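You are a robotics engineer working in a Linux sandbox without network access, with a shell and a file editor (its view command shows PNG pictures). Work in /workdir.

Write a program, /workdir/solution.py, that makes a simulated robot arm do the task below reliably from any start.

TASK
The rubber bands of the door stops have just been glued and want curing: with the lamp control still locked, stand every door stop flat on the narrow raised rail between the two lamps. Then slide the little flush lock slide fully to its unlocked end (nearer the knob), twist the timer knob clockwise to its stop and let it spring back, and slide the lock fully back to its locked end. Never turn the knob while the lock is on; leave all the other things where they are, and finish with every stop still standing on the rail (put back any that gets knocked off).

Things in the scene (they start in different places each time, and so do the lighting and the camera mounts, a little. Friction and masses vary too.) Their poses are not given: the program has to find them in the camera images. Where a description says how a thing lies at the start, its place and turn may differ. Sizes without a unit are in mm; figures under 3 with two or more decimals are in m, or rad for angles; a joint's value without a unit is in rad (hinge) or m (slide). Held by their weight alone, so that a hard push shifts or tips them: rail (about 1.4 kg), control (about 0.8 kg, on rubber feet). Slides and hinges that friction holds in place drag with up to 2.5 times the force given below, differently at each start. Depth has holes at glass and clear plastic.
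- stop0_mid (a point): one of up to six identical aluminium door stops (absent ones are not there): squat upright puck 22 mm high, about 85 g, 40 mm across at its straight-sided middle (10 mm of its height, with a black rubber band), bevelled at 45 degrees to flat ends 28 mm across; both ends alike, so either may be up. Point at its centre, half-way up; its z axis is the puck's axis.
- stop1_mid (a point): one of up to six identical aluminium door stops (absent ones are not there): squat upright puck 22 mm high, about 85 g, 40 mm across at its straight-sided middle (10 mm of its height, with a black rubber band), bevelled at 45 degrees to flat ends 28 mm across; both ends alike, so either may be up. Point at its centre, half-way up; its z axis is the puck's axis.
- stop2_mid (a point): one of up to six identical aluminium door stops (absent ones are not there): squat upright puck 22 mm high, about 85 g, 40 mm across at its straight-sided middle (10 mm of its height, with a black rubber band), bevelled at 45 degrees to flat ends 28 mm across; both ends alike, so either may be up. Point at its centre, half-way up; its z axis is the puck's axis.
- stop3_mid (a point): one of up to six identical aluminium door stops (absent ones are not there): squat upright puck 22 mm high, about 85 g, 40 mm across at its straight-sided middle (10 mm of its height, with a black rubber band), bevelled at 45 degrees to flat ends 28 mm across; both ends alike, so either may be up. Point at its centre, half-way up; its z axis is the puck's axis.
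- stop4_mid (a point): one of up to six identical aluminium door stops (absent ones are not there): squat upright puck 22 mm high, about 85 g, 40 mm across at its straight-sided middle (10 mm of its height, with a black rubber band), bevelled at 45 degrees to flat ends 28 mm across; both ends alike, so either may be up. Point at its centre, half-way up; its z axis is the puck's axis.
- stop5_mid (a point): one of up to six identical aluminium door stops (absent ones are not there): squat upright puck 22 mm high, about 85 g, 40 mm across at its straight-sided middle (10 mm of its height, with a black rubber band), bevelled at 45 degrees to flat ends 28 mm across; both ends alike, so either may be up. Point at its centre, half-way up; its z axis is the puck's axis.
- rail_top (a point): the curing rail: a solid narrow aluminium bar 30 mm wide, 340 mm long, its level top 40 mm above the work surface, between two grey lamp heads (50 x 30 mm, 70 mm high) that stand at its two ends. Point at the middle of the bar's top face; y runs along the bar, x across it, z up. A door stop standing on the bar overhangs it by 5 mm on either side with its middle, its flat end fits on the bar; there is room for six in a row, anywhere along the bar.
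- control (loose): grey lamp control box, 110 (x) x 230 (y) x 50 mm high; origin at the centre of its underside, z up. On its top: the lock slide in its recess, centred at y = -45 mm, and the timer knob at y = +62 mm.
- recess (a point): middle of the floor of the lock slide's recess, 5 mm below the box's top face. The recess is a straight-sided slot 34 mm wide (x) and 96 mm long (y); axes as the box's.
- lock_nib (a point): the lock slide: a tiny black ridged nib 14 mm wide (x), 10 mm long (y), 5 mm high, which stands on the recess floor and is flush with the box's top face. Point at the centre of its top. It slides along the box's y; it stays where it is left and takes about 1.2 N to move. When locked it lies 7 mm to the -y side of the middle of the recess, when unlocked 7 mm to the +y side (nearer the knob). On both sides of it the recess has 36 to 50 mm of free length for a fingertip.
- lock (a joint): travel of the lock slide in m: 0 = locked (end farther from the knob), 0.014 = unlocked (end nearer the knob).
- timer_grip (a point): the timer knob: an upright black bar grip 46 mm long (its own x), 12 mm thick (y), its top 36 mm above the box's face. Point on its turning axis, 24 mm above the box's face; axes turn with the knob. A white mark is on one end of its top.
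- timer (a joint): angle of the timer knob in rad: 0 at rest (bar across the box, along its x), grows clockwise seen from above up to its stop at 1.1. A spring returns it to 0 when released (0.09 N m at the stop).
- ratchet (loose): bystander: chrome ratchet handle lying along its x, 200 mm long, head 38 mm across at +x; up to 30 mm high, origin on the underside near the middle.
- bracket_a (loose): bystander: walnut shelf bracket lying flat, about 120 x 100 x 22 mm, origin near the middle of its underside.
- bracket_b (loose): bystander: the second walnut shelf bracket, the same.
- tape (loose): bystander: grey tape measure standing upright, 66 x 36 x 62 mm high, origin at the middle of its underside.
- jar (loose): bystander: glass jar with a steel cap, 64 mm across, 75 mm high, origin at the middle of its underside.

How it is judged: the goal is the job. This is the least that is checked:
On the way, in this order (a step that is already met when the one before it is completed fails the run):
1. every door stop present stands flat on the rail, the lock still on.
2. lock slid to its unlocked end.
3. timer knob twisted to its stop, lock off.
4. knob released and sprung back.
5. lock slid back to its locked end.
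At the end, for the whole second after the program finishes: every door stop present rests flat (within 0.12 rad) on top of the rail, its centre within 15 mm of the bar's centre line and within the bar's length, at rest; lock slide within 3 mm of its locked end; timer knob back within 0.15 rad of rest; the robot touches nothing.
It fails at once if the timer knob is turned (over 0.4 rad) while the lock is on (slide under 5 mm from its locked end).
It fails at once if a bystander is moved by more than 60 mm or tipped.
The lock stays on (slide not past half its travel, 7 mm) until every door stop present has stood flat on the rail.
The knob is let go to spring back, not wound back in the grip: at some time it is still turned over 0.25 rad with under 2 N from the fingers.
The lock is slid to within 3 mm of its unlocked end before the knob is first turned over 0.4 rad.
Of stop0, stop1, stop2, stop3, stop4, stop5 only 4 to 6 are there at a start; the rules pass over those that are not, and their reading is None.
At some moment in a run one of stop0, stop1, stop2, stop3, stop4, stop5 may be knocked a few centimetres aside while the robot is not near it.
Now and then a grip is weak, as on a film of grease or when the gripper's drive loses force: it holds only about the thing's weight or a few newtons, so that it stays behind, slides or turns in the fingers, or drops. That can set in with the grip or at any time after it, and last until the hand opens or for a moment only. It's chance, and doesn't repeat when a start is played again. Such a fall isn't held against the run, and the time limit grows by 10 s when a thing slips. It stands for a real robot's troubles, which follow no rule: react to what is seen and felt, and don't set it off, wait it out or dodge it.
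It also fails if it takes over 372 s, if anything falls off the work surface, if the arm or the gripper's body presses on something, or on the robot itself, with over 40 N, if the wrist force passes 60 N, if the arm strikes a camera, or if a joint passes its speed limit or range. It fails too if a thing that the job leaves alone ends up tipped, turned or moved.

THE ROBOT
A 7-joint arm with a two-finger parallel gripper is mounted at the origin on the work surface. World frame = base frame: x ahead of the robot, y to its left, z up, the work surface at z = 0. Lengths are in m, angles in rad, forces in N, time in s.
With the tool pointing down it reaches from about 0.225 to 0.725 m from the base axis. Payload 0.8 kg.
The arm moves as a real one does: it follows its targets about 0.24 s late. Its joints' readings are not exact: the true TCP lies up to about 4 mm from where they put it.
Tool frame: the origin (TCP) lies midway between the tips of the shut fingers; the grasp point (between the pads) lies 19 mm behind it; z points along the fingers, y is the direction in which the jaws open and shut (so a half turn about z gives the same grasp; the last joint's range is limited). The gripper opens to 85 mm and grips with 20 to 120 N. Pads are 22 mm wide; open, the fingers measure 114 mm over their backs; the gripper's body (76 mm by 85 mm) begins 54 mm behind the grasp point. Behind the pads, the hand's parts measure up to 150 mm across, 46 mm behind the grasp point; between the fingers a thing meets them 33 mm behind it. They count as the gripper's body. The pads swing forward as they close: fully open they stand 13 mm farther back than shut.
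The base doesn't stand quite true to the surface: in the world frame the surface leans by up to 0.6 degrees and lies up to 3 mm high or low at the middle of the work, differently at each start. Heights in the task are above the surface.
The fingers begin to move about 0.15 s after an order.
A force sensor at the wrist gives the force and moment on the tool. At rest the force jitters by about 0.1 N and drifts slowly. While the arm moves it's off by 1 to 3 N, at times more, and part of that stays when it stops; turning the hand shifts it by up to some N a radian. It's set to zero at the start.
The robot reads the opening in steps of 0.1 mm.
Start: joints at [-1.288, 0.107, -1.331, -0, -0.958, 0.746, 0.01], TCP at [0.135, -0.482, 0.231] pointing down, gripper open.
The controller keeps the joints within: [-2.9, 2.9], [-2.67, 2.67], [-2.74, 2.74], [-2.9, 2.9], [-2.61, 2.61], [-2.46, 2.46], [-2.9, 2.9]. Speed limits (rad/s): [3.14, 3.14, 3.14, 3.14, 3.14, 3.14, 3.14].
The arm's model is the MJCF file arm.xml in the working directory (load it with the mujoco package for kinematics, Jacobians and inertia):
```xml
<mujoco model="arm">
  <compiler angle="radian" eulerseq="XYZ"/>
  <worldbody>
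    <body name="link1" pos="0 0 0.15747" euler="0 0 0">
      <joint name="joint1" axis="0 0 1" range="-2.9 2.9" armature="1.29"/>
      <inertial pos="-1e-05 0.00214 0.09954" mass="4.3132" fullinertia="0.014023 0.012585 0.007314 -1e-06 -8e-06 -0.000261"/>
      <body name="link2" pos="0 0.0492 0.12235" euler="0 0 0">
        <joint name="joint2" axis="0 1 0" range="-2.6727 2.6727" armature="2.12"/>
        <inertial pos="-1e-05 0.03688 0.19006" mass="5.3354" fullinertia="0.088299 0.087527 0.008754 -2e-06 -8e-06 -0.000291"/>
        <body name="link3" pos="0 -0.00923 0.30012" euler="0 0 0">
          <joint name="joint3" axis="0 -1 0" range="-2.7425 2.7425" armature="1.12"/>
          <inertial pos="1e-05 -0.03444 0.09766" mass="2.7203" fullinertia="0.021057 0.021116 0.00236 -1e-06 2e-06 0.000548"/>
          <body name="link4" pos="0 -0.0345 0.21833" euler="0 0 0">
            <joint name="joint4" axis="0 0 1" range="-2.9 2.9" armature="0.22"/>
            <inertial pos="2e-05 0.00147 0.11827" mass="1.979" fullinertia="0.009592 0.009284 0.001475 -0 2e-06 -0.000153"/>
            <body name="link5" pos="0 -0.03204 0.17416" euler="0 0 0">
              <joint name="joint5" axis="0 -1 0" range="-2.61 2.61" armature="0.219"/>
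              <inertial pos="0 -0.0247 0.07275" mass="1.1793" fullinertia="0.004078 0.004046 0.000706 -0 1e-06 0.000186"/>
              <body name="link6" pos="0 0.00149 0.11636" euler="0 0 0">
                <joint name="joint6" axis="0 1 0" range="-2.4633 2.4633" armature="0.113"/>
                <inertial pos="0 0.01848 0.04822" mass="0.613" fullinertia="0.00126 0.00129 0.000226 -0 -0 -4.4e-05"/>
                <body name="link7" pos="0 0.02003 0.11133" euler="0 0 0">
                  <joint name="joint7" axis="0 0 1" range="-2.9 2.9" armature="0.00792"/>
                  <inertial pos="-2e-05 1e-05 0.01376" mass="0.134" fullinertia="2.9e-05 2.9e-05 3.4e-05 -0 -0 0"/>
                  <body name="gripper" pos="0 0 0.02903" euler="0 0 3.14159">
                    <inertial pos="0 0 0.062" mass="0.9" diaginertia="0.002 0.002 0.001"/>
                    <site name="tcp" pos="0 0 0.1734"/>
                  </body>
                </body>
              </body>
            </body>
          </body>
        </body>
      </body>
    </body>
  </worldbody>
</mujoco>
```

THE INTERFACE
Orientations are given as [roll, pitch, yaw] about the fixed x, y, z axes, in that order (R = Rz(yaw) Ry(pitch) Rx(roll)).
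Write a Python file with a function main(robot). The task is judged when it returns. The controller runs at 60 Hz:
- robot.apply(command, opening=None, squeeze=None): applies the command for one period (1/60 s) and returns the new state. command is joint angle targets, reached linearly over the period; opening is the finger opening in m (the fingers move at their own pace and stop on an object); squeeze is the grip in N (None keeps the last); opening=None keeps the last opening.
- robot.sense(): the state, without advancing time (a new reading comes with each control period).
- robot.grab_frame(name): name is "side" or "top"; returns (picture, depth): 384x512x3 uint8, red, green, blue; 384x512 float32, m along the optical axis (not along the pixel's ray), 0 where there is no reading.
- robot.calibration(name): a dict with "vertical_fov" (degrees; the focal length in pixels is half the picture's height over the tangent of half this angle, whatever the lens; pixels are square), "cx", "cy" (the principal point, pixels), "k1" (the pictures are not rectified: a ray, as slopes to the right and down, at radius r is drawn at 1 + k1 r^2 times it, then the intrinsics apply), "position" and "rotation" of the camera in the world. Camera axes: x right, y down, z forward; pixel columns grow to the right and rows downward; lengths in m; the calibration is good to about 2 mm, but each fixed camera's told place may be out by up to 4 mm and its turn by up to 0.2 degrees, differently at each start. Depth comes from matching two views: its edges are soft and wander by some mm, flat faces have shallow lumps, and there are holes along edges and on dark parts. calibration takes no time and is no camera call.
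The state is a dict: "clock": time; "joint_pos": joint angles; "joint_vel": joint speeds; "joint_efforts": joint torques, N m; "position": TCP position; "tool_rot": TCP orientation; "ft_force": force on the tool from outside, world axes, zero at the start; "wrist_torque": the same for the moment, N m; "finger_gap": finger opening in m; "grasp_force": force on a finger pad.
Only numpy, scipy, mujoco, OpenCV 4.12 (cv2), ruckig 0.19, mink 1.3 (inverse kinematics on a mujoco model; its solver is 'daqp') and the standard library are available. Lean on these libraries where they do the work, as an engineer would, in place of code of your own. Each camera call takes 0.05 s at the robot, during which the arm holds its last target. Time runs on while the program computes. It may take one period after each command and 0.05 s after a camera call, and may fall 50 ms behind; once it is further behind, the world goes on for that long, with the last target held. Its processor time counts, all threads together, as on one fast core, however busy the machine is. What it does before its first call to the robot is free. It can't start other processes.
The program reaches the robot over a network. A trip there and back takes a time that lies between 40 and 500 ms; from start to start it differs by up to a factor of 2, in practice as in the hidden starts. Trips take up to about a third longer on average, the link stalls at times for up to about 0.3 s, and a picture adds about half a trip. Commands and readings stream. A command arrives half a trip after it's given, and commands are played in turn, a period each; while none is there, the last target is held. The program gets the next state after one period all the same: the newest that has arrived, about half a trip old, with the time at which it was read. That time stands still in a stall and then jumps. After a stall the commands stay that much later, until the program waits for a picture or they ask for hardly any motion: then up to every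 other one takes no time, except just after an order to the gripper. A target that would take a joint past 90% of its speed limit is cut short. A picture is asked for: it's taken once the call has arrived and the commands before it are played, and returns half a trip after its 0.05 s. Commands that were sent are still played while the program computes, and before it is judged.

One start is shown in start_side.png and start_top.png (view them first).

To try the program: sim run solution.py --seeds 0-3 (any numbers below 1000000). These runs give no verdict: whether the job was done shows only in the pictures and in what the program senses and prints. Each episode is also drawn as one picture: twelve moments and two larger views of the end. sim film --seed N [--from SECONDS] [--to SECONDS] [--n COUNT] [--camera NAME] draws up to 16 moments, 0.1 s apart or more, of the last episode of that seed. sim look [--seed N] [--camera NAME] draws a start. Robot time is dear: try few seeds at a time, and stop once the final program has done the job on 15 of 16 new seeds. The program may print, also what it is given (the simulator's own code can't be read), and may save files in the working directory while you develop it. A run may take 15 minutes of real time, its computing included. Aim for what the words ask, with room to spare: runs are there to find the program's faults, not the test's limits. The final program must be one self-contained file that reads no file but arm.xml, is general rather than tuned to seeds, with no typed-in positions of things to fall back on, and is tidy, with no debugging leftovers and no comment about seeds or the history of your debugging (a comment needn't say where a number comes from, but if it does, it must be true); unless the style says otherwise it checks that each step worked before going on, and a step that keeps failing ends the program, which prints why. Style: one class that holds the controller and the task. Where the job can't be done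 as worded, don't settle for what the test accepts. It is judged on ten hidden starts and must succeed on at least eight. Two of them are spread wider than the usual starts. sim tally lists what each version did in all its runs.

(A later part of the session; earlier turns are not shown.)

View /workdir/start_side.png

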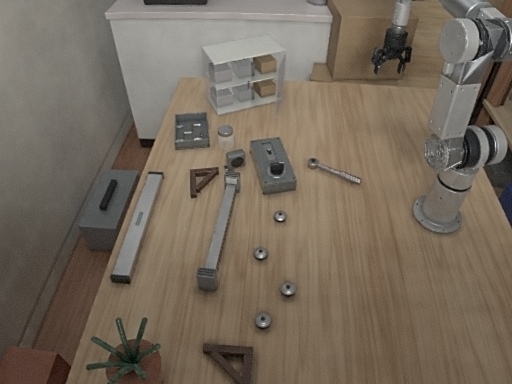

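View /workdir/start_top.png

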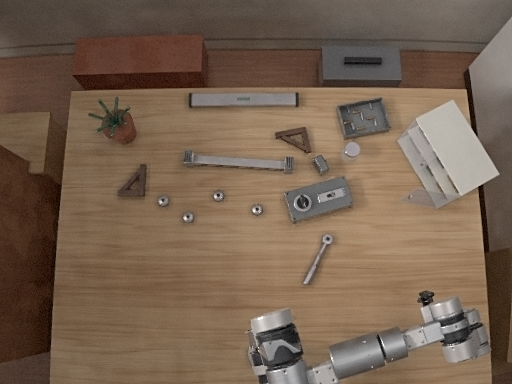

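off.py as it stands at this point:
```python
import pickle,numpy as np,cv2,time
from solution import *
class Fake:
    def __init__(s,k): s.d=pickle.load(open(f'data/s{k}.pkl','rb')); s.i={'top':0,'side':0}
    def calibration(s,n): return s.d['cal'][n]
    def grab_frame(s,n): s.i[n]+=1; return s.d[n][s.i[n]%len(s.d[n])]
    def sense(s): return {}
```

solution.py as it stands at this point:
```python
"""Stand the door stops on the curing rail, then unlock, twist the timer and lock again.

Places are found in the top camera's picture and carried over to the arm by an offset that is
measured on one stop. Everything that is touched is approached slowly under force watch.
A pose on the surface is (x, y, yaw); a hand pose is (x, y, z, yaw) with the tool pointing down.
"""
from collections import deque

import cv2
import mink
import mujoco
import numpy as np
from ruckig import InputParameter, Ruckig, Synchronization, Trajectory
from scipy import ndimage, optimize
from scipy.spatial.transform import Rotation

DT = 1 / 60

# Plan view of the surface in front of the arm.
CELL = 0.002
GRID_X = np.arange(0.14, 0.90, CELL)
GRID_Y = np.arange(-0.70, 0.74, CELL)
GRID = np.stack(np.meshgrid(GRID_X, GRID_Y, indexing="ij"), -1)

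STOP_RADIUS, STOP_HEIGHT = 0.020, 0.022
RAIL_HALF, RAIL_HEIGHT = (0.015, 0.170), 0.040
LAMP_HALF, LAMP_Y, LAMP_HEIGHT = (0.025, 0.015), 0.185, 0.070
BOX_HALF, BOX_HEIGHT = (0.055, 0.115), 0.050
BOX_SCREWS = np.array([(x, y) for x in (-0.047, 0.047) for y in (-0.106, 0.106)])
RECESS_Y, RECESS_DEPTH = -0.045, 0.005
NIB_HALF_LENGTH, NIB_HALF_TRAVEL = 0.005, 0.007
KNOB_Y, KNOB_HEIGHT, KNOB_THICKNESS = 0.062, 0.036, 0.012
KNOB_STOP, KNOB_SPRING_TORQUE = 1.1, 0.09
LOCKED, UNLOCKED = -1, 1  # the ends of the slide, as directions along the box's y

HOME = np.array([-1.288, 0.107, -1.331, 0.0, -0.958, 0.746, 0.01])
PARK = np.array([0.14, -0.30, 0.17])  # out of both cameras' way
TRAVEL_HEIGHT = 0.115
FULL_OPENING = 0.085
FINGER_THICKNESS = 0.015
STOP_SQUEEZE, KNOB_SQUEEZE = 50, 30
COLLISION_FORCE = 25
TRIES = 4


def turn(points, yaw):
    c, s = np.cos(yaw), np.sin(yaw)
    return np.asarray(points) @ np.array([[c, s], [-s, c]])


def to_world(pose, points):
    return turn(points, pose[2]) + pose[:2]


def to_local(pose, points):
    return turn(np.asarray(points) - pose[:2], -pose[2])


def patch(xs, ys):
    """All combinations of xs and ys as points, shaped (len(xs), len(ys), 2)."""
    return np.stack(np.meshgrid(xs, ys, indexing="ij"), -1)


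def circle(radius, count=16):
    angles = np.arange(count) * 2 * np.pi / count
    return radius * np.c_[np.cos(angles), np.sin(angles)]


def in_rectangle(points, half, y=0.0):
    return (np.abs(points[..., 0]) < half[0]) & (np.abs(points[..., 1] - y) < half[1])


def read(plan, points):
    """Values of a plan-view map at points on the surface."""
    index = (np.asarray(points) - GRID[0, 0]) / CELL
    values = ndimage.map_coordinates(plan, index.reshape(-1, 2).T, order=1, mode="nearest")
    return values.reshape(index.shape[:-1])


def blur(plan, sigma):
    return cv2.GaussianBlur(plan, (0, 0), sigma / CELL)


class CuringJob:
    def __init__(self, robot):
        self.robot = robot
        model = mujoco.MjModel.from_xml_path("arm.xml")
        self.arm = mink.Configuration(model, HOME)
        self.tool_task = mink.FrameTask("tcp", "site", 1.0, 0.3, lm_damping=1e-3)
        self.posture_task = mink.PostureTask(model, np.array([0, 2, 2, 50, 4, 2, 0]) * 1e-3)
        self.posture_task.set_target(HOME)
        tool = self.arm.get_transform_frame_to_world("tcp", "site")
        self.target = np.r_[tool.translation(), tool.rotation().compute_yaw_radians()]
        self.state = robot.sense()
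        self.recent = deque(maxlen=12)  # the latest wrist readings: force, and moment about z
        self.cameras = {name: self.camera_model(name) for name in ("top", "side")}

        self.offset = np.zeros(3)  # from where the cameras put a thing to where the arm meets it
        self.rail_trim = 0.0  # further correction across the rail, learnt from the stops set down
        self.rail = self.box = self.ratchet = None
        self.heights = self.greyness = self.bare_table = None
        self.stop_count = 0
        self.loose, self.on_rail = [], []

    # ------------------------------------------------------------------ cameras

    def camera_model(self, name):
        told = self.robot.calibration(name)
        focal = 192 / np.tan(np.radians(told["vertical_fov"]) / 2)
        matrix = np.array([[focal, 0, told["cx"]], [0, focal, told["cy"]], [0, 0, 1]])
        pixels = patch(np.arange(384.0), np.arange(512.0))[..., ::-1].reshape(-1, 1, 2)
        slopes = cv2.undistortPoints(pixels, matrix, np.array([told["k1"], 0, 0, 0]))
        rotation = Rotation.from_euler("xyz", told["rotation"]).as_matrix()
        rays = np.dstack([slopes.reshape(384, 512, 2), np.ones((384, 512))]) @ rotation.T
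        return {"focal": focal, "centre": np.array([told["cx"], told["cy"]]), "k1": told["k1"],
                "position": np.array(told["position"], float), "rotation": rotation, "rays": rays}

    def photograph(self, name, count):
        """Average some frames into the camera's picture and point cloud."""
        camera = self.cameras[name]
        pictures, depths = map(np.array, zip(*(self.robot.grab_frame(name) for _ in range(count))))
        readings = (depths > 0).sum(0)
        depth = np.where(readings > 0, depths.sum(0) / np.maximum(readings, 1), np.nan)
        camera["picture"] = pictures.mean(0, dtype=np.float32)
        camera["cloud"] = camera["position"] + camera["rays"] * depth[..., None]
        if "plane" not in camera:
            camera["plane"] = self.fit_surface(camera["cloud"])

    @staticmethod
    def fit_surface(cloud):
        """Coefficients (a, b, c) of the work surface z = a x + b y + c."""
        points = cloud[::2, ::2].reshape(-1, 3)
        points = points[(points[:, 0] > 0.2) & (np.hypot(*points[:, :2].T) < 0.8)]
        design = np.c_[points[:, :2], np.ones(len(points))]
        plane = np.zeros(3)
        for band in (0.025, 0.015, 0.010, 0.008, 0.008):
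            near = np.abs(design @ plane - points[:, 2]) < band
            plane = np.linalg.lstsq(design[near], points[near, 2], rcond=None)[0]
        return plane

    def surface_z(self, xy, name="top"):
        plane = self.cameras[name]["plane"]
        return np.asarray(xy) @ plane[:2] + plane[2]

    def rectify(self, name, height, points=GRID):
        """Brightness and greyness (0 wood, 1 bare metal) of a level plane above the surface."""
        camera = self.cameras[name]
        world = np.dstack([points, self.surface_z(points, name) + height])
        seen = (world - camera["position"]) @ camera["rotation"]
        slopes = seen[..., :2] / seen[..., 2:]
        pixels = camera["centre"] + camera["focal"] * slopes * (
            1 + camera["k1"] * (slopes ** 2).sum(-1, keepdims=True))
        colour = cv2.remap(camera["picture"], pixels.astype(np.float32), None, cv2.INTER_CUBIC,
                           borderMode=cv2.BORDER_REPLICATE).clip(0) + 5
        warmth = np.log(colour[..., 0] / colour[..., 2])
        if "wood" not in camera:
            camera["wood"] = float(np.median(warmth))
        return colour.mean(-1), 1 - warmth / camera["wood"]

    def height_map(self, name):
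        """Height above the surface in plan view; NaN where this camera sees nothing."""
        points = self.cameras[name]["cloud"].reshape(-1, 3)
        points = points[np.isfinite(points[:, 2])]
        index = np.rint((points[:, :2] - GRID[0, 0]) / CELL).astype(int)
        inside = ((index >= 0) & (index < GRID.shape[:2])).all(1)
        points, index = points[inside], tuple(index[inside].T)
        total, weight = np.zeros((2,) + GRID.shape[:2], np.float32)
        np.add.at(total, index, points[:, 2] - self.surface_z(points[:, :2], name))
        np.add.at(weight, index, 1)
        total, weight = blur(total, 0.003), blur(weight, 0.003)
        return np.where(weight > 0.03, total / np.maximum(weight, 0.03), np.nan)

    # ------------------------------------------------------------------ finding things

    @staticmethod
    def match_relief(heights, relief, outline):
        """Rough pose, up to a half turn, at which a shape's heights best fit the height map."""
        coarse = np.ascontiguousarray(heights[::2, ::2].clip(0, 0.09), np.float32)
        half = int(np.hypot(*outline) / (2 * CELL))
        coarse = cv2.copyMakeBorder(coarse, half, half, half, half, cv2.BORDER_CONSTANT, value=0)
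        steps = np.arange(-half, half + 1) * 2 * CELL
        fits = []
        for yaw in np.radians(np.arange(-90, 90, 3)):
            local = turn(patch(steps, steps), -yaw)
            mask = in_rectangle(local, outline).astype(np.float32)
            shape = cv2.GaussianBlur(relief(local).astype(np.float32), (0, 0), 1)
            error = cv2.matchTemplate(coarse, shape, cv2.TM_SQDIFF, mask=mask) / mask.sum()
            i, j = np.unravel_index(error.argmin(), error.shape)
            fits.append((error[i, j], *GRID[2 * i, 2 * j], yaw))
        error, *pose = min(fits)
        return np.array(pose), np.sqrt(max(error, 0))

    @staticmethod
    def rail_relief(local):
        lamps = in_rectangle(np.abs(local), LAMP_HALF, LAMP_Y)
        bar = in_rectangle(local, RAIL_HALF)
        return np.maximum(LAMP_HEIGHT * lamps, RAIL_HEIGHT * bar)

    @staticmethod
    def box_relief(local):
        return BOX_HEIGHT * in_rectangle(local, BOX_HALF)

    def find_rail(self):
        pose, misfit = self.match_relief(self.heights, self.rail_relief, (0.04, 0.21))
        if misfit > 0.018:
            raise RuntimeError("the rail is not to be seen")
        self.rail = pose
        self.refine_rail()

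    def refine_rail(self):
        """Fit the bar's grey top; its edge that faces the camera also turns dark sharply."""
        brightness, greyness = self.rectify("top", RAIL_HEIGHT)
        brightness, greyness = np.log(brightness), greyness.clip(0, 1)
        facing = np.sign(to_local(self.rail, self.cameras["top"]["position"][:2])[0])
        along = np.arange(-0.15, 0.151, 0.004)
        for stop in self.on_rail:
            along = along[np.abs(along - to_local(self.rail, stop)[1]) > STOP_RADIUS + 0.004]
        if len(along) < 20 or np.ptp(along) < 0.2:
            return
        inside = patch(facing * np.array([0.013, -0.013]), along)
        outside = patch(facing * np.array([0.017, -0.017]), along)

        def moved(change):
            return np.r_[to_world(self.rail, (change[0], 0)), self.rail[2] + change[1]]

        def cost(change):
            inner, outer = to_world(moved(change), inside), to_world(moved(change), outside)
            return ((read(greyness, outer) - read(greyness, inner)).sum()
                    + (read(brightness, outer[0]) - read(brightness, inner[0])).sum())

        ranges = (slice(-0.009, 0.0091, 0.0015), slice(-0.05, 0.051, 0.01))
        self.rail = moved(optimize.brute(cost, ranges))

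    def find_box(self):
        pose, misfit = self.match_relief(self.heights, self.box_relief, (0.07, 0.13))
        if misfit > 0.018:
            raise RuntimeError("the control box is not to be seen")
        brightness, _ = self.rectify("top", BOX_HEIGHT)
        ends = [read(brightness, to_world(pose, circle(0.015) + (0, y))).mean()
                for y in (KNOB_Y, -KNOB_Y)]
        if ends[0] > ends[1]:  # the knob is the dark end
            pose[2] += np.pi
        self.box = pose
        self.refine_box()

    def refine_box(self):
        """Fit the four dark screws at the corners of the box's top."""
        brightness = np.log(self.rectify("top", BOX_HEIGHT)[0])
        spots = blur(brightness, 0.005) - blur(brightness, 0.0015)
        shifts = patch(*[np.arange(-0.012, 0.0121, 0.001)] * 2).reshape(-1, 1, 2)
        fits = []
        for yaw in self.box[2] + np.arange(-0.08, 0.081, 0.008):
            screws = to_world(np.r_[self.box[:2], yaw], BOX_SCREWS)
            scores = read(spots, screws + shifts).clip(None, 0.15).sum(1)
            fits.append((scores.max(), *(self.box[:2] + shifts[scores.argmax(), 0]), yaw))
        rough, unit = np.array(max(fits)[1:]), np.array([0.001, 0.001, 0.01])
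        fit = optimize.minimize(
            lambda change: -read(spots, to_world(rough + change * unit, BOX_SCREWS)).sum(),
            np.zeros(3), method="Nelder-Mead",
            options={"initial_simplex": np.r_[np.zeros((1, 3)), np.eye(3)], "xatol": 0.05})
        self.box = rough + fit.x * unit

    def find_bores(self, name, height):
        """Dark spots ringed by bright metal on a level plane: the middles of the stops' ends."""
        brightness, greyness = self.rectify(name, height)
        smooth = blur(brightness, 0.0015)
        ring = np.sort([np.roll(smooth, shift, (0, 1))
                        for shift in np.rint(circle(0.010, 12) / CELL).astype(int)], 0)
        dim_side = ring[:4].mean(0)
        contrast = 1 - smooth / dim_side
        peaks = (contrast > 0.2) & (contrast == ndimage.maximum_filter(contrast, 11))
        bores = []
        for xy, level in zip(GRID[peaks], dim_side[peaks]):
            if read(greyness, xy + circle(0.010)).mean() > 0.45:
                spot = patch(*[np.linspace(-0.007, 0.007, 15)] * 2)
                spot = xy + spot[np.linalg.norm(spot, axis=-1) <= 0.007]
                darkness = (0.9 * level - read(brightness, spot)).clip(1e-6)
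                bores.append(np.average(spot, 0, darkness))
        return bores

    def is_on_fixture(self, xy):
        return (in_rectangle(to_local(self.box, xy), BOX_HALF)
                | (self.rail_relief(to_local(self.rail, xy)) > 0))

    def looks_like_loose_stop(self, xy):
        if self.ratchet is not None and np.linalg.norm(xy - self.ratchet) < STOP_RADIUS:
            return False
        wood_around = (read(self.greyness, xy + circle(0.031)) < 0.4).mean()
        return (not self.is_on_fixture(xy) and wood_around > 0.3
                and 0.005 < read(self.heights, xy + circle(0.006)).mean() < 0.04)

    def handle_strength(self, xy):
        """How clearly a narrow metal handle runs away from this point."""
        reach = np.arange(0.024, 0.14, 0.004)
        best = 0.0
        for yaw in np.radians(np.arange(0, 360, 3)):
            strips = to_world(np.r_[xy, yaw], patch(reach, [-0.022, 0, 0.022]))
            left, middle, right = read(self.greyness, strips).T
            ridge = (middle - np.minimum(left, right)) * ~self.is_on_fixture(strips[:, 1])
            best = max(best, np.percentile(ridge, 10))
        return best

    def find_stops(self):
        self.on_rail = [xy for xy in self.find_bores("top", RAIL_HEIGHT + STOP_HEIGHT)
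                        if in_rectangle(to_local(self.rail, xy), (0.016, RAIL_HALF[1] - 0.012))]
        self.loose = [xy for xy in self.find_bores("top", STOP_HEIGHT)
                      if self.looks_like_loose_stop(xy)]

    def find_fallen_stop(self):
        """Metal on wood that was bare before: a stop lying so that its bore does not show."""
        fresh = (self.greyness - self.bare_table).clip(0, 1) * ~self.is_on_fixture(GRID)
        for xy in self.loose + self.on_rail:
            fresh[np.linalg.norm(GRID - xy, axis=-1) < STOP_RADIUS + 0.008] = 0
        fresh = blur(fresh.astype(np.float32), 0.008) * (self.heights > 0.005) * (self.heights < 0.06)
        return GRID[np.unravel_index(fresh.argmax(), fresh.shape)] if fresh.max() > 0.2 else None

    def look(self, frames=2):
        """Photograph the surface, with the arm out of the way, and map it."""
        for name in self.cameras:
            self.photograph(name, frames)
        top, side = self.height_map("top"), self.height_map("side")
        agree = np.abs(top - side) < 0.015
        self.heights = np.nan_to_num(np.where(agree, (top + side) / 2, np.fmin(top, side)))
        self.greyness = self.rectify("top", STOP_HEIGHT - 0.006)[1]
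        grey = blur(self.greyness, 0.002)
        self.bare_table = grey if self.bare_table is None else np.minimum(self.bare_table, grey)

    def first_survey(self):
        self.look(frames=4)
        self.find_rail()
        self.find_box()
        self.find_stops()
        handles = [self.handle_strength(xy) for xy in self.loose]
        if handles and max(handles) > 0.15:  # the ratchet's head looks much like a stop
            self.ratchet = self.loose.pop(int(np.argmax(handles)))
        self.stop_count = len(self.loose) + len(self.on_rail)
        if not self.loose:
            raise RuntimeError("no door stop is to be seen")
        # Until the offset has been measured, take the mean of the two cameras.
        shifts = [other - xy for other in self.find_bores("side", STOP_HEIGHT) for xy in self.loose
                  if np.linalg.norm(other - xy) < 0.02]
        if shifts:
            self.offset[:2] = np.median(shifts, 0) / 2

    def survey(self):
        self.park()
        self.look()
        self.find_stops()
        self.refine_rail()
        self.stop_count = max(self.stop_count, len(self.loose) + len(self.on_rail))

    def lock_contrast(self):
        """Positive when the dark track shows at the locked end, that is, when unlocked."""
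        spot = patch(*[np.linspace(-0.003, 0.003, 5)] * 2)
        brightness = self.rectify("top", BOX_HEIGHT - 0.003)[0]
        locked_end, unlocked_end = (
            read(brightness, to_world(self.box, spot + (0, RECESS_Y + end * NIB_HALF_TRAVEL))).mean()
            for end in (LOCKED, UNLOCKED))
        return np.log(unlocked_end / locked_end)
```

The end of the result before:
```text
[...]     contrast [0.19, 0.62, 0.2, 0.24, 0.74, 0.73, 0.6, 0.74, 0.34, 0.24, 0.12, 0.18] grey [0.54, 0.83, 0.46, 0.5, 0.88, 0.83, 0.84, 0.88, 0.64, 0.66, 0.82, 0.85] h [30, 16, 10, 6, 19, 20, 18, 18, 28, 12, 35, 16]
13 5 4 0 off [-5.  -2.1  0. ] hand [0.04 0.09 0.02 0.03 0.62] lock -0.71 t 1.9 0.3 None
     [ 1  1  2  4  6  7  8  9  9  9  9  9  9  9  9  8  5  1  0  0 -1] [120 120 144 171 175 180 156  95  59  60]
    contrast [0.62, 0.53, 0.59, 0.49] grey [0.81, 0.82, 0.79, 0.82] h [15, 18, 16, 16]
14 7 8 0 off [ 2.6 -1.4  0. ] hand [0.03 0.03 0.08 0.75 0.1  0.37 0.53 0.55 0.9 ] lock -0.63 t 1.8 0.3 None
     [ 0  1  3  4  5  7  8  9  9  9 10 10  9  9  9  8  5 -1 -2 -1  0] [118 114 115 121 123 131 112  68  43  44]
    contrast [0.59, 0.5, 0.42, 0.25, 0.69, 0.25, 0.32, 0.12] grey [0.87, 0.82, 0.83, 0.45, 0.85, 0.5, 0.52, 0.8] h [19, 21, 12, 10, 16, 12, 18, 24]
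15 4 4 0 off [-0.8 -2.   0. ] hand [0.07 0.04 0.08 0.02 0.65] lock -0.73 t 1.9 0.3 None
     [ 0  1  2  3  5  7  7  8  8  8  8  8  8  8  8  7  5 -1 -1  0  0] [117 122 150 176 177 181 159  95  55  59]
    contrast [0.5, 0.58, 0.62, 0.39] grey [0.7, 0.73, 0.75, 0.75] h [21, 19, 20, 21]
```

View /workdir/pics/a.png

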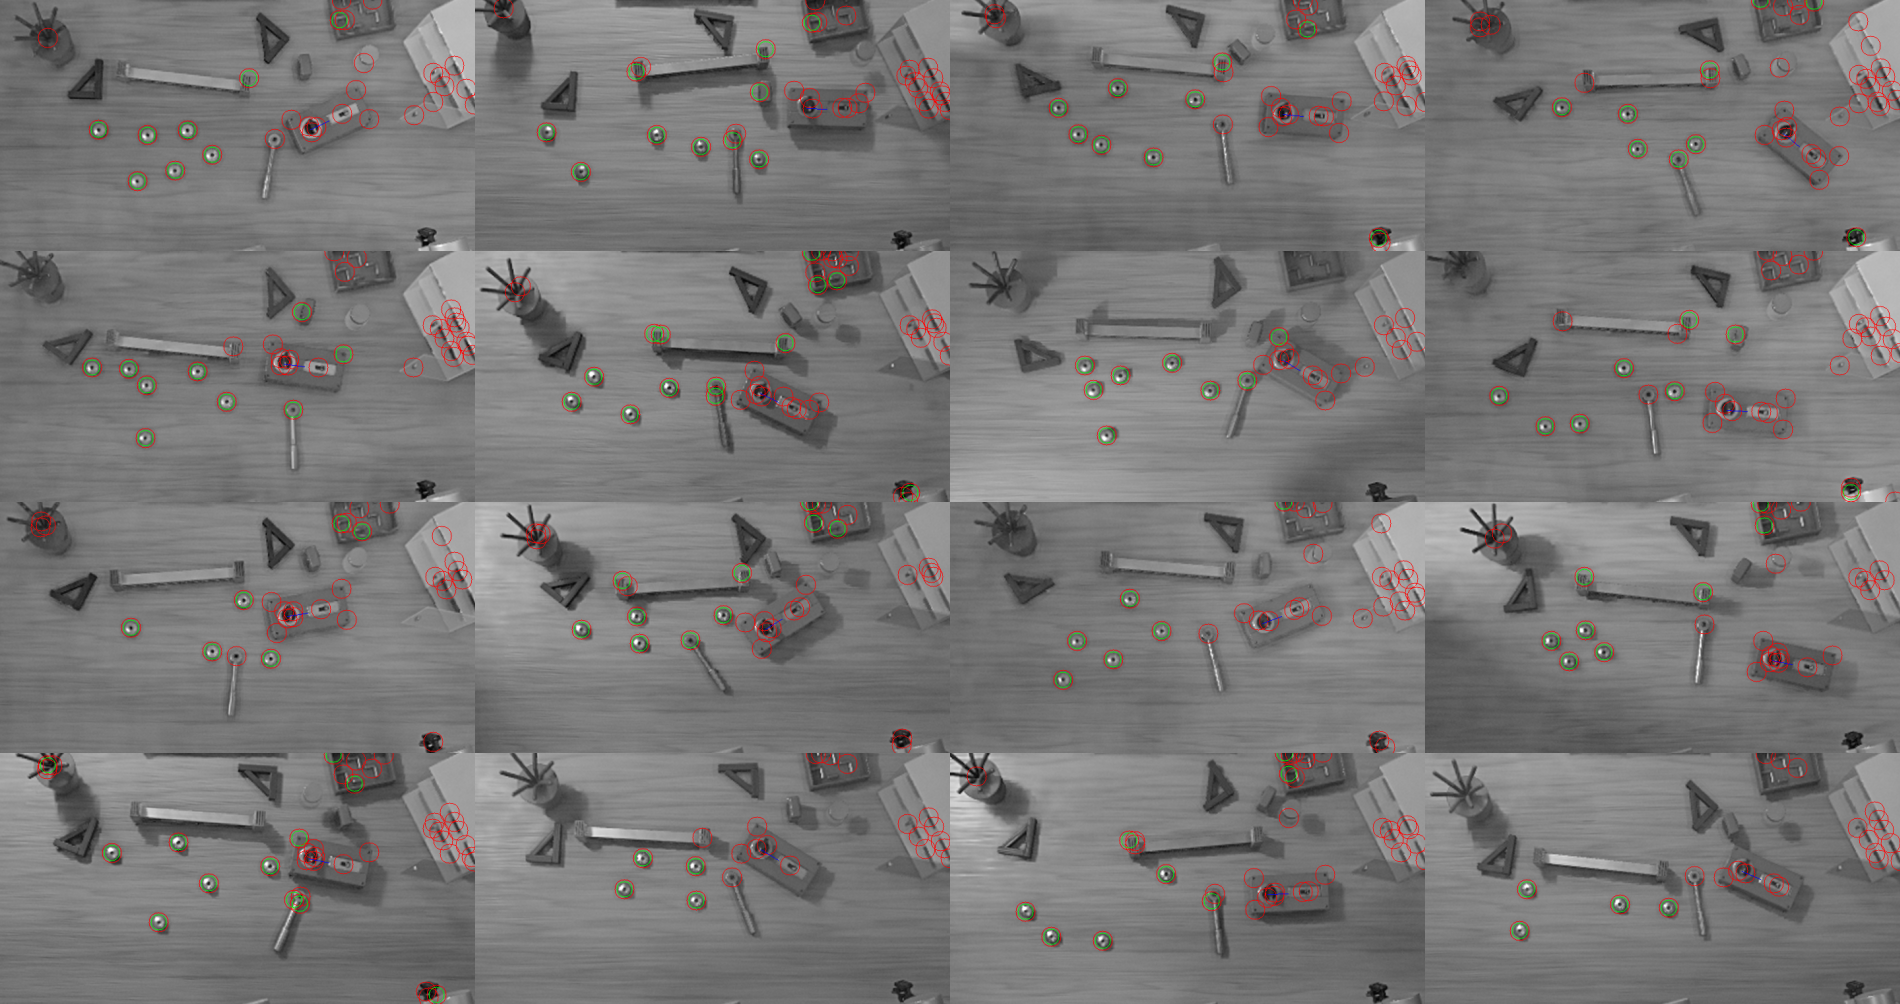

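```bash
cd /workdir; cat > m.py <<'E'
from off import *
R=[]
for k in range(16):
    j=CuringJob(Fake(k)); j.first_survey(); j.ratchet=None
    L,G=j.rectify('top',.022);sm=blur(L,.0015)
    for p in j.find_bores('top',.022):
        if j.is_on_fixture(p) or not .005<read(j.heights,p+circle(.006)).mean()<.04: continue
        R.append((k,*p,1-read(sm,p[None])[0]/np.sort(read(sm,p+circle(.01,12)))[:4].mean(),np.percentile(read(G,p+circle(.009)),15),(read(j.greyness,p+circle(.031,24))<.4).mean(),read(j.heights,p+circle(.006)).mean(),read(j.heights,p+circle(.022)).max(),j.handle_strength(p),read(sm,p+circle(.009)).mean()/np.median(L)))
R=np.array(R); np.set_printoptions(precision=3,suppress=True,linewidth=200,threshold=99999)
t=(R[:,3]>.35)&(R[:,8]<.2)&(R[:,5]>.8); print(t.sum(),np.bincount(R[t,0].astype(int)));print('k x y con greymin wood h hmax handle bright');print(R[t].min(0));print(R[t].max(0)); print(R[~t&(R[:,5]>.45)&(R[:,4]>.3)])
E
python m.py
```

```text
76 [6 5 6 4 6 4 6 5 4 4 5 4 5 4 4 4]
k x y con greymin wood h hmax handle bright
[ 0.     0.329 -0.122  0.4    0.523  1.     0.013  0.007  0.013  1.031]
[15.     0.633  0.522  0.821  0.854  1.     0.023  0.015  0.147  1.513]
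[[ 0.     0.477 -0.094  0.685  0.82   0.917  0.02   0.017  0.662  0.995]
 [ 0.     0.661 -0.016  0.223  0.332  0.75   0.014  0.067  0.141  0.891]
 [ 1.     0.493 -0.051  0.455  0.766  0.958  0.026  0.017  0.615  0.77 ]
 [ 1.     0.683  0.251  0.266  0.388  0.625  0.024  0.067  0.031  0.813]
 [ 1.     0.75  -0.142  0.269  0.343  0.708  0.024  0.065  0.213  0.903]
 [ 2.     0.522 -0.087  0.571  0.697  0.917  0.02   0.012  0.695  0.797]
 [ 2.     0.71  -0.086  0.253  0.457  0.708  0.036  0.071  0.378  0.753]
 [ 3.     0.416 -0.03   0.476  0.758  0.917  0.025  0.015  0.58   0.815]
 [ 3.     0.687 -0.124  0.201  0.389  0.625  0.023  0.066  0.114  0.924]
 [ 4.     0.418 -0.15   0.489  0.767  0.917  0.025  0.016  0.711  0.957]
 [ 5.     0.487  0.008  0.641  0.716  0.917  0.024  0.017  0.595  0.657]
 [ 5.     0.646  0.176  0.213  0.321  0.583  0.037  0.066  0.266  0.872]
 [ 5.     0.796 -0.3    0.215  0.732  0.583  0.022  0.027  0.735  0.545]
 [ 6.     0.507 -0.162  0.471  0.652  0.958  0.026  0.017  0.595  0.842]
 [ 6.     0.529 -0.446  0.211  0.313  0.625  0.035  0.05   0.776  0.735]
 [ 7.     0.464  0.062  0.685  0.704  0.917  0.024  0.016  0.707  0.782]
 [ 8.     0.172 -0.574  0.37   0.464  0.875  0.016  0.103  0.306  0.455]
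 [ 8.     0.432  0.023  0.876  0.818  0.917  0.023  0.02   0.744  0.891]
 [ 9.     0.479  0.086  0.626  0.718  0.917  0.024  0.019  0.614  0.795]
 [ 9.     0.683 -0.071  0.192  0.376  0.667  0.007  0.065  0.271  0.903]
 [10.     0.5   -0.044  0.297  0.746  0.917  0.021  0.016  0.698  0.888]
 [11.     0.528 -0.107  0.546  0.663  0.917  0.023  0.014  0.719  0.836]
 [11.     0.626 -0.105  0.204  0.479  0.625  0.034  0.067  0.463  0.912]
 [11.     0.672  0.255  0.218  0.307  0.625  0.03   0.065  0.135  0.934]
 [12.     0.464 -0.171  0.559  0.819  0.917  0.023  0.016  0.848  0.895]
 [12.     0.794 -0.294  0.225  0.768  0.625  0.019  0.026  0.743  0.629]
 [13.     0.522 -0.04   0.481  0.688  0.917  0.018  0.018  0.618  0.81 ]
 [14.     0.472 -0.063  0.495  0.691  0.958  0.025  0.018  0.927  0.724]
 [15.     0.526 -0.078  0.56   0.661  0.917  0.023  0.017  0.646  0.902]]
```

```bash
cd /workdir; python - <<'E'
s=open('solution.py').read()
def cut(s,a,b,new):
    i=s.index(a); j=s.index(b,i) if b else len(s); return s[:i]+new+s[j:]
s=s.replace("(contrast > 0.2)","(contrast > 0.25)").replace("if read(greyness, xy + circle(0.010)).mean() > 0.45:","if np.percentile(read(greyness, xy + circle(0.009)), 15) > 0.35:")
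s=s.replace("self.rail = self.box = self.ratchet = None","self.rail = self.box = None")
s=cut(s,"    def looks_like_loose_stop","    def handle_strength",'''    def stands_alone(self, xy):
        """A low thing with wood all round, unlike lamp fins, box screws or the ratchet's head."""
        return ((read(self.greyness, xy + circle(0.031, 24)) < 0.4).mean() > 0.7
                and read(self.heights, xy + circle(0.006)).mean() > 0.005
                and read(self.heights, xy + circle(0.022)).max() < 0.045
                and self.handle_strength(xy) < 0.35)

''')
s=cut(s,"    def find_stops","    def find_fallen",'''    def find_stops(self):
        self.on_rail = [xy for xy in self.find_bores("top", RAIL_HEIGHT + STOP_HEIGHT)
                        if in_rectangle(to_local(self.rail, xy), (0.016, RAIL_HALF[1] - 0.012))]
        self.loose = [xy for xy in self.find_bores("top", STOP_HEIGHT)
                      if read(self.bare_table, xy + circle(0.005)).mean() < 0.45
                      and not self.is_on_fixture(xy)
                      and all(np.linalg.norm(xy - other) > 0.026 for other in self.on_rail)]

''')
s=cut(s,"        self.find_stops()\n        handles","        # Until the offset",'''        self.loose = [xy for xy in self.find_bores("top", STOP_HEIGHT) if self.stands_alone(xy)]
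        self.stop_count = len(self.loose)
        if not self.loose:
            raise RuntimeError("no door stop is to be seen")
        for xy in self.loose:
            self.bare_table[np.linalg.norm(GRID - xy, axis=-1) < STOP_RADIUS + 0.006] = 0
''')
s=s.replace("        self.stop_count = max(self.stop_count, len(self.loose) + len(self.on_rail))\n","        self.refine_box()\n")
s+='''
    def knob_top(self, angles):
        """Brightness along the top of the knob's bar, supposing it turned by each of the angles."""
        bar = patch(np.linspace(-0.02, 0.02, 21), np.linspace(-0.004, 0.004, 5)).reshape(-1, 2)
        points = np.array([to_world(self.box, turn(bar, -angle) + (0, KNOB_Y)) for angle in angles])
        return self.rectify("top", BOX_HEIGHT + KNOB_HEIGHT, points)[0]

    # ------------------------------------------------------------------ arm and hand

    def step(self, pose=None, **hand):
        """One control period towards a hand pose."""
        if pose is not None:
            self.target = np.array(pose)
            self.tool_task.set_target(mink.SE3.from_rotation_and_translation(
                mink.SO3.from_rpy_radians(np.pi, 0, pose[3]), self.target[:3]))
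            for _ in range(2):
                change = mink.solve_ik(self.arm, [self.tool_task, self.posture_task], 1, "daqp", 1e-5)
                self.arm.integrate_inplace(change, 1)
        self.state = self.robot.apply(self.arm.q, **hand)
        self.recent.append(np.r_[self.state["ft_force"], self.state["wrist_torque"][2]])

    def wrench(self, count=4):
        """Force and moment about z, averaged over the latest readings."""
        return np.mean(list(self.recent)[-count:], 0)

    def pause(self, seconds):
        for _ in range(round(seconds / DT)):
            self.step()

    def yaw_lag(self):
        """How far the commanded yaw is ahead of the reported one."""
        return (self.target[3] - self.state["tool_rot"][2] + np.pi) % (2 * np.pi) - np.pi

    def settle(self):
        """Wait until the arm has caught up with its target."""
        for _ in range(round(1.5 / DT)):
            self.step()
            if (np.linalg.norm(self.state["position"] - self.target[:3]) < 0.0005
                    and abs(self.yaw_lag()) < 0.005):
                break
        self.pause(0.15)

    @staticmethod
    def profile(start, goal, speeds):
        """Smooth straight run from start to goal, one point per control period."""
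        request = InputParameter(4)
        request.current_position, request.target_position = list(start), list(goal)
        request.max_velocity = list(speeds)
        request.max_acceleration, request.max_jerk = [1, 2, 1, 5], [6, 12, 6, 30]
        request.synchronization = Synchronization.Phase
        run = Trajectory(4)
        Ruckig(4).calculate(request, run)
        times = np.minimum(np.arange(DT, run.duration + 2 * DT, DT), run.duration)
        return np.array([run.at_time(t)[0] for t in times])

    def follow(self, poses, until=None):
        """Play hand poses; True if `until` ended it early. Backs off from a collision."""
        calm = self.wrench()
        for index, pose in enumerate(poses):
            self.step(pose)
            if until and until():
                return True
            if np.linalg.norm((self.wrench() - calm)[:3]) > COLLISION_FORCE:
                for earlier in poses[max(index - 60, 0):index][::-1]:
                    self.step(earlier)
                raise RuntimeError("the hand ran into something")
        return False

    def move(self, goal, speed=0.15, until=None):
        return self.follow(self.profile(self.target, goal, [speed] * 3 + [1.8]), until)

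    def move_to_z(self, z, speed=0.15):
        self.move(np.r_[self.target[:2], z, self.target[3]], speed)

    def arc(self, goal):
        """Hand poses that swing round the base to the goal."""
        ends = [np.r_[np.hypot(*p[:2]), np.arctan2(p[1], p[0]), p[2:]] for p in (self.target, goal)]
        radius, bearing, z, yaw = self.profile(*ends, [0.35, 0.9, 0.25, 1.8]).T
        return np.c_[radius * np.cos(bearing), radius * np.sin(bearing), z, yaw]

    def hand_pose(self, xy, height, yaw):
        """The hand pose that brings the fingertips to a seen place, at a height above the surface."""
        surface = np.mean([self.surface_z(xy, name) for name in self.cameras])
        return np.r_[np.r_[xy, surface + height] + self.offset, yaw]

    @staticmethod
    def easy_yaw(xy, yaw):
        """Of the two yaws that give the same grasp, the one that turns the last joint less."""
        bearing = np.arctan2(xy[1], xy[0])
        return bearing + (yaw - bearing + np.pi / 2) % np.pi - np.pi / 2

    def rise(self):
        if self.target[2] < TRAVEL_HEIGHT:
            self.move_to_z(TRAVEL_HEIGHT)

    def hover(self, pose):
        """Go over everything to above a hand pose, and down to it."""
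        self.rise()
        self.follow(self.arc(np.r_[pose[:2], max(pose[2], TRAVEL_HEIGHT), pose[3]]))
        self.pause(0.2)
        self.move(pose)

    def park(self):
        self.rise()
        self.follow(self.arc(np.r_[PARK, np.arctan2(PARK[1], PARK[0]) + 0.8]))

    def feel(self, goal, speed, force):
        """Creep to a goal; if something resists, come to rest just touching it and return True."""
        self.settle()
        free = self.wrench(10)[:3]
        direction = (goal - self.target)[:3] / np.linalg.norm((goal - self.target)[:3])

        def resisted():
            return (free - self.wrench()[:3]) @ direction > force

        touched = self.move(goal, speed, resisted)
        if not touched:
            touched = self.follow([goal] * round(0.5 / DT), resisted)
        if touched:
            overshoot = (self.target[:3] - self.state["position"]) @ direction
            self.move(self.target - np.r_[direction * overshoot, 0], 0.05)
        return touched

    def touch_down(self, pose, margin):
        """Height at which the hand meets a level face that it expects at a pose, or None."""
        self.move(pose + (0, 0, margin, 0))
        return self.target[2] if self.feel(pose - (0, 0, margin, 0), 0.006, 2.5) else None

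    def set_fingers(self, opening, squeeze=None):
        """Order an opening, wait until the fingers reach it or stop, and return their gap."""
        self.step(opening=opening, squeeze=squeeze)
        began = changed = self.state["clock"]
        gap = self.state["finger_gap"]
        while abs(gap - opening) > 0.001 and self.state["clock"] < began + 2.5:
            self.step()
            if abs(self.state["finger_gap"] - gap) > 0.0003:
                gap, changed = self.state["finger_gap"], self.state["clock"]
            elif self.state["clock"] > max(began + 0.9, changed + 0.25):
                break
        return self.state["finger_gap"]

    # ------------------------------------------------------------------ door stops

    def grasp_room(self, xy, yaws, opening):
        """Free distance round the open hand at a stop, for each yaw."""
        rail = self.rail_relief(to_local(self.rail, GRID))
        box = self.box_relief(to_local(self.box, GRID))
        seen = np.where(self.greyness > 0.5, self.heights.clip(0.02), self.heights)
        seen[np.linalg.norm(GRID - xy, axis=-1) < STOP_RADIUS + 0.006] = 0
        relief = np.maximum.reduce([rail, box, seen])
        for other in self.loose:
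            if np.linalg.norm(other - xy) > STOP_RADIUS:
                near = np.linalg.norm(GRID - other, axis=-1) < STOP_RADIUS
                relief[near] = relief[near].clip(STOP_HEIGHT)
        floor = RAIL_HEIGHT if self.is_on_fixture(xy) else 0
        room = np.full(len(yaws), np.inf)
        # Height above the fingertips, reach beyond the pads and half width of the hand's parts.
        for level, reach, half_width in ((0.011, FINGER_THICKNESS, 0.011), (0.033, 0.024, 0.016),
                                         (0.055, 0.040, 0.020)):
            distance = CELL * cv2.distanceTransform(
                (relief < floor + level).astype(np.uint8), cv2.DIST_L2, 5)
            finger = patch(np.linspace(-half_width, half_width, 5),
                           opening / 2 + np.linspace(0, reach, 5)).reshape(-1, 2)
            for index, yaw in enumerate(yaws):
                outline = to_world(np.r_[xy, yaw], np.r_[finger, -finger])
                room[index] = min(room[index], read(distance, outline).min())
        return room

    def plan_grasp(self, xy):
        """Yaw and opening with the most room, closing across the rail's direction if it can."""
        turns = np.radians(np.arange(-90, 90, 10))
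        yaws = self.rail[2] + np.pi / 2 + turns
        plans = []
        for opening in (0.066, 0.052):
            room = self.grasp_room(xy, yaws, opening).clip(None, opening / 2 - STOP_RADIUS)
            scores = room - 0.001 * np.abs(turns)
            plans.append((scores.max(), self.easy_yaw(xy, yaws[scores.argmax()]), opening))
        return max(plans)[1:]

    def holds_stop(self):
        return abs(self.state["finger_gap"] - 2 * STOP_RADIUS) < 0.005

    def centre_stop(self, xy, yaw):
        """Touch a stop for its height, then push it exactly under the hand from four sides."""
        self.step(opening=0.0)
        top = self.hand_pose(xy, STOP_HEIGHT, yaw)
        self.hover(top + (0, 0, 0.012, 0))
        z = self.touch_down(top, 0.012)
        if z is None:
            return False
        self.offset[2] += z - top[2]
        for quarter in (0, np.pi / 2):
            above = self.hand_pose(xy, STOP_HEIGHT + 0.008, self.easy_yaw(xy, yaw + quarter))
            self.move_to_z(above[2])
            self.step(opening=0.078)
            self.move(above)
            self.set_fingers(0.078)
            self.move_to_z(above[2] - 0.010)
            if self.feel(above - (0, 0, STOP_HEIGHT + 0.005, 0), 0.012, 5):
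                return False
            self.set_fingers(0.0, STOP_SQUEEZE)
            centred = self.holds_stop()
            self.set_fingers(0.066)
            if not centred:
                return False
        return True

    def calibrate(self):
        """Measure the offset: leave a stop at a place known to the arm and see where it shows."""
        for _ in range(TRIES):
            yaws = np.radians(np.arange(0, 180, 10))
            plans = []
            for xy in self.loose:
                room = self.grasp_room(xy, yaws, 0.078).reshape(2, -1).min(0).clip(None, 0.02)
                central = -0.02 * np.linalg.norm(xy - (self.rail[:2] + self.box[:2]) / 2)
                plans.append((room.max() + central, *xy, yaws[room.argmax()]))
            _, *xy, yaw = max(plans)
            xy = np.array(xy)
            centred = self.centre_stop(xy, self.easy_yaw(xy, yaw))
            self.survey()
            moves = [other - xy for other in self.loose if np.linalg.norm(other - xy) < 0.014]
            if centred and moves:
                self.offset[:2] -= moves[0]
                return
        raise RuntimeError("the cameras could not be matched to the arm")

    def pick(self, xy, floor):
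        """Grip a stop round its band; True if it is in the fingers."""
        yaw, opening = self.plan_grasp(xy)
        self.step(opening=opening)
        grasp = self.hand_pose(xy, floor + GRASP_HEIGHT, yaw)
        self.hover(grasp + (0, 0, STOP_HEIGHT + 0.002, 0))
        if self.feel(grasp, 0.013, 5) and self.target[2] > grasp[2] + 0.004:
            return False
        self.set_fingers(0.0, STOP_SQUEEZE)
        return self.holds_stop()

    def free_place(self, standing):
        """Where along the rail the next stop goes, leaving room for all that are still to come."""
        taken = [to_local(self.rail, xy)[1] for xy in standing]
        wanted = max(self.stop_count - len(taken), 1)
        for pitch in np.arange(0.056, 0.0425, -0.001):
            places = []
            for y in np.arange(-0.134, 0.1401, 0.001):
                if all(abs(y - other) >= pitch for other in taken + places):
                    places.append(y)
            if len(places) >= wanted:
                return places[0]
        raise RuntimeError("there is no room left on the rail")

    def place(self, along):
        """Carry the stop to a place on the rail and set it down; True if it was not lost."""
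        xy = to_world(self.rail, (self.rail_trim, along))
        yaw = self.rail[2] + np.pi / 2
        yaw -= np.pi * np.round((yaw - np.pi / 2) / np.pi)
        goal = self.hand_pose(xy, RAIL_HEIGHT + GRASP_HEIGHT, yaw)
        route = self.arc(goal)[::5, None, :2] + np.r_[circle(0.03), circle(0.06)]
        clear = max(read(self.heights, route).max(), LAMP_HEIGHT) + 0.015
        carry = self.hand_pose(xy, min(clear, TRAVEL_HEIGHT), yaw)

        def lost():
            return not self.holds_stop()

        if (self.move(np.r_[self.target[:2], carry[2], self.target[3]], 0.12, lost)
                or self.follow(self.arc(carry), lost)):
            return False
        self.pause(0.2)
        if self.move(goal + (0, 0, 0.014, 0), 0.1, lost):
            return False
        self.feel(goal - (0, 0, 0.005, 0), 0.007, 2.5)
        held = self.holds_stop()
        self.pause(0.3)
        self.set_fingers(0.060)
        return held

    def off_centre(self):
        return [xy for xy in self.on_rail if abs(to_local(self.rail, xy)[0]) > 0.007]

    def load_rail(self):
        """Work from the latest survey until one shows every stop well on the rail."""
        setbacks = 0
        while self.loose or self.off_centre() or len(self.on_rail) < self.stop_count:
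            if setbacks > 2 * TRIES:
                raise RuntimeError("the door stops keep failing to end up on the rail")
            before = len(self.on_rail) - len(self.off_centre())
            along = None
            if self.off_centre() or self.loose:
                floor = RAIL_HEIGHT if self.off_centre() else 0.0
                choices = self.off_centre() or sorted(self.loose, key=lambda xy: xy[1])
                xy = choices[setbacks % len(choices)]
                along = self.free_place([other for other in self.on_rail if other is not xy])
                if not (self.pick(xy, floor) and self.place(along)):
                    print("a stop was missed or slipped; looking again")
                    along = None
                    self.set_fingers(0.060)
            else:
                self.topple_fallen_stop()
            self.survey()
            for across, y in (to_local(self.rail, xy) for xy in self.on_rail):
                if along is not None and abs(y - along) < 0.005 and abs(across) < 0.009:
                    self.rail_trim -= 0.6 * across
            if len(self.on_rail) - len(self.off_centre()) <= before:
                setbacks += 1

    def topple_fallen_stop(self):
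        pass

    # ------------------------------------------------------------------ control box

    def box_pose(self, x, y, height):
        """Hand pose over a point of the box, the jaws opening along the box."""
        xy = to_world(self.box, (x, y))
        yaw = self.box[2] - np.pi * np.round(self.box[2] / np.pi)
        return self.hand_pose(xy, BOX_HEIGHT + height + self.box_lift, yaw)

    def touch_box(self):
        """Measure the height of the box's face beside the recess."""
        self.step(opening=NIB_OPENING)
        face = self.box_pose(0.034, RECESS_Y, 0)
        self.hover(face + (0, 0, 0.008, 0))
        z = self.touch_down(face, 0.008)
        if z is None:
            raise RuntimeError("the control box is not where it was seen")
        self.box_lift += z - face[2]
        self.move_to_z(z + 0.005)

    def push_nib(self, end, across):
        """Lower a finger either side of the nib and push it to an end; True if it stopped there."""
        floor = self.box_pose(across, RECESS_Y - end * NIB_HALF_TRAVEL, -RECESS_DEPTH)
        above = floor + (0, 0, RECESS_DEPTH + 0.004, 0)
        self.step(opening=NIB_OPENING)
        if np.linalg.norm((above - self.target)[:3]) < 0.05:
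            self.move(above)
        else:
            self.hover(above)
        self.feel(floor - (0, 0, 0.002, 0), 0.005, 2.5)
        stopped = False
        if self.target[2] < floor[2] + 0.002:
            self.move_to_z(self.target[2] + 0.0012)
            along = np.r_[turn((0, end), self.box[2]), 0, 0]
            along[2] = self.surface_z(along[:2]) - self.surface_z((0, 0))
            start = self.target
            stroke = NIB_OPENING / 2 - NIB_HALF_LENGTH + 2 * NIB_HALF_TRAVEL
            stopped = self.feel(start + along * (stroke + 0.008), 0.004, 4.5)
            stopped = stopped and abs((self.target - start) @ along - stroke) < 0.006
            self.move(self.target - along * 0.004, 0.03)
        self.move_to_z(above[2], 0.05)
        return stopped

    def slide_lock(self, end):
        for across in (0.0, 0.004, -0.004, 0.0):
            stopped = self.push_nib(end, across)
            self.survey()
            if stopped and end * self.lock_contrast() > 0.15:
                return
            print("the lock slide did not reach its end; trying again")
        raise RuntimeError("the lock slide cannot be moved to its end")

    def twist_knob(self):
        """Turn the knob to its stop and let go; True if the stop was felt."""
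        grip = self.box_pose(0, KNOB_Y, KNOB_HEIGHT - 0.014)
        above = grip + (0, 0, 0.020, 0)
        self.step(opening=0.036)
        # The wrist sensor's zero shifts with the yaw: learn it in the air, winding up to the knob.
        angles, zeros = np.linspace(0, KNOB_STOP + 0.1, 3), []
        self.hover(above - (0, 0, 0, angles[-1]))
        for angle in angles[::-1]:
            self.move(above - (0, 0, 0, angle))
            self.settle()
            zeros.insert(0, self.wrench(10))
        zero = np.polynomial.polynomial.polyfit(angles, zeros, 2)

        def angle():
            return grip[3] - self.target[3] + self.yaw_lag()

        def load():
            return self.wrench() - np.polynomial.polynomial.polyval(angle(), zero)

        def comply(rate, **hand):
            """Turn clockwise, giving way sideways so that the hand stays on the knob's axis."""
            drift = np.clip(0.0004 * load()[:2], -0.004, 0.004)
            self.step(self.target + DT * np.r_[drift, 0, -rate], **hand)

        if self.feel(grip, 0.012, 5):
            return False
        for opening in np.arange(0.024, 0.010, -0.006 * DT):
            comply(0, opening=opening, squeeze=KNOB_SQUEEZE)
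        for _ in range(round(1.0 / DT)):
            comply(0, opening=0.0)
        at_stop = False
        while not at_stop and grip[3] - self.target[3] < KNOB_STOP + 0.25:
            if abs(self.state["finger_gap"] - KNOB_THICKNESS) > 0.006:
                break
            comply(np.clip(1.5 * (KNOB_STOP - 0.04 - grip[3] + self.target[3]), 0.04, 0.35))
            at_stop = load()[3] > KNOB_SPRING_TORQUE + 0.08
        self.pause(0.4)
        reached = at_stop and angle() > KNOB_STOP - 0.08
        self.set_fingers(FULL_OPENING)
        self.rise()
        return reached

    def run_timer(self):
        at_rest = self.knob_top([0.0])
        for _ in range(TRIES):
            reached = self.twist_knob()
            self.survey()
            angles = np.arange(-0.2, KNOB_STOP + 0.1, 0.02)
            if angles[((self.knob_top(angles) - at_rest) ** 2).sum(1).argmin()] > 0.25:
                raise RuntimeError("the timer knob did not spring back")
            if reached:
                return
            print("the timer knob did not reach its stop; trying again")
        raise RuntimeError("the timer knob cannot be turned to its stop")

    # ------------------------------------------------------------------ the job

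    def run(self):
        self.pause(0.5)
        self.first_survey()
        self.calibrate()
        self.load_rail()
        self.touch_box()
        self.slide_lock(UNLOCKED)
        self.run_timer()
        self.slide_lock(LOCKED)
        self.load_rail()
        print(f"done: {len(self.on_rail)} door stops on the rail, timer run, lock on")


def main(robot):
    try:
        CuringJob(robot).run()
    except RuntimeError as reason:
        print(f"stopped: {reason}")
'''
s=s.replace("FINGER_THICKNESS = 0.015\n","NIB_OPENING = 0.025\nFINGER_THICKNESS = 0.015\nGRASP_HEIGHT = 0.003  # of the fingertips above a stop's underside\n")
s=s.replace("        self.rail = self.box = None","        self.box_lift = 0.0  # further correction of the box's height, by touch\n        self.rail = self.box = None")
open('solution.py','w').write(s)
E
cat > hook.py <<'E'

# ---- dev instrumentation
import pickle, os, time
_L=[];_S=[];_C=CuringJob
def _wrap(n,fmt=None):
    f=getattr(_C,n)
    def g(self,*a,**k):
        t=self.state['clock']; r=f(self,*a,**k)
        print('%5.1f-%5.1f %s'%(t,self.state['clock'],n),fmt(self,a,r) if fmt else r); return r
    setattr(_C,n,g)
_mm=lambda x:np.round(np.array(x)*1e3,1).tolist()
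def _sv(s,a,r):
    _S.append((s.state['clock'],{n:s.cameras[n]['picture'].astype('u1') for n in s.cameras},s.rail.copy(),s.box.copy(),s.heights.astype('f2')))
    return 'loose %d rail %s lock %.2f | R %s B %s'%(len(s.loose),[_mm(to_local(s.rail,p)) for p in sorted(s.on_rail,key=lambda p:p[1])],s.lock_contrast(),_mm(s.rail),_mm(s.box))
_wrap('survey',_sv);_wrap('first_survey',_sv)
_wrap('calibrate',lambda s,a,r:_mm(s.offset)); _wrap('centre_stop',lambda s,a,r:(r,_mm(s.offset)))
_wrap('pick',lambda s,a,r:(r,_mm(a[0]),'yaw %.2f'%s.target[3],_mm(s.state['finger_gap'])))
_wrap('place',lambda s,a,r:(r,_mm(a[0]),'dz',_mm(s.target[2]-s.hand_pose(s.target[:2],RAIL_HEIGHT+GRASP_HEIGHT,0)[2])))
_wrap('touch_box',lambda s,a,r:_mm(s.box_lift)); _wrap('push_nib',lambda s,a,r:(r,'end',_mm(to_local(s.box,s.target[:2]-s.offset[:2])-(0,RECESS_Y)))); _wrap('twist_knob'); _wrap('topple_fallen_stop')
_st=_C.step
def _step(self,*a,**k):
    _st(self,*a,**k); st=self.state
    _L.append(np.r_[st['clock'],self.target,st['position'],st['ft_force'],st['wrist_torque'],st['finger_gap'],st['grasp_force'],self.arm.q,st['joint_pos'],st['tool_rot']])
_C.step=_step
def main(robot):
    j=_C(robot)
    try: j.run()
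    except RuntimeError as e: print('stopped:',e)
    finally:
        nm='%04d'%int(j.cameras['top']['position'][0]*1e6%1e4); print('LOG',nm)
        pickle.dump({'L':np.array(_L),'S':_S,'cam':{n:{k:v for k,v in c.items() if k not in('rays','cloud','picture')} for n,c in j.cameras.items()}},open(f'logs/{nm}.pkl','wb'))
E
mkdir -p logs; cat > m.py <<'E'
from off import *
for k in range(16):
    j=CuringJob(Fake(k)); j.first_survey(); j.look(); j.find_stops(); t=time.process_time(); p=j.plan_grasp(j.loose[0]); print(k,j.stop_count,len(j.loose),len(j.on_rail),np.round(p,3),round(time.process_time()-t,2))
E
python m.py; cat solution.py hook.py > dev.py; time sim run dev.py --seeds 0
```

```text
0 6 7 0 [1.453 0.066] 0.16
1 5 7 0 [1.68  0.066] 0.16
2 6 6 0 [1.47  0.066] 0.14
3 4 4 0 [1.59  0.066] 0.1
4 6 7 0 [1.469 0.066] 0.13
5 4 4 0 [1.517 0.066] 0.09
6 6 6 0 [1.544 0.066] 0.14
7 5 6 0 [1.505 0.066] 0.14
8 4 4 0 [-1.156  0.066] 0.1
9 4 4 0 [1.635 0.066] 0.1
10 5 5 0 [1.485 0.066] 0.14
11 4 4 0 [1.459 0.066] 0.12
12 5 5 0 [1.49  0.066] 0.14
13 4 4 0 [1.511 0.066] 0.12
14 4 5 0 [1.659 0.066] 0.14
15 4 7 0 [1.463 0.066] 0.14
seed 0: stopped at 30.77 s: joint 7 passed its speed limit (30.77 s, 1.97 s of it while the program computed)
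  peaks (forces smoothed over 0.04 s; joint_speed as a share of its limit): {'wrist_N': 13.02, 'joint_speed': 1.31}
  printed:
      0.4-  0.4 first_survey loose 6 rail [] lock -1.06 | R [654.1, 176.2, -117.3] B [532.0, -258.0, 417.4]
      0.4- 24.0 centre_stop (True, [-3.2, -1.6, 2.1])
     24.0- 27.2 survey loose 8 rail [] lock -1.02 | R [654.1, 176.2, -117.3] B [532.0, -258.0, 417.4]
      0.4- 27.2 calibrate [-1.4, -0.5, 2.1]
    LOG 0438
seed 0 drawn, picture: /workdir/pics/film_18_0.png
1 run

real	0m56.201s
user	0m0.047s
sys	0m0.008s
```

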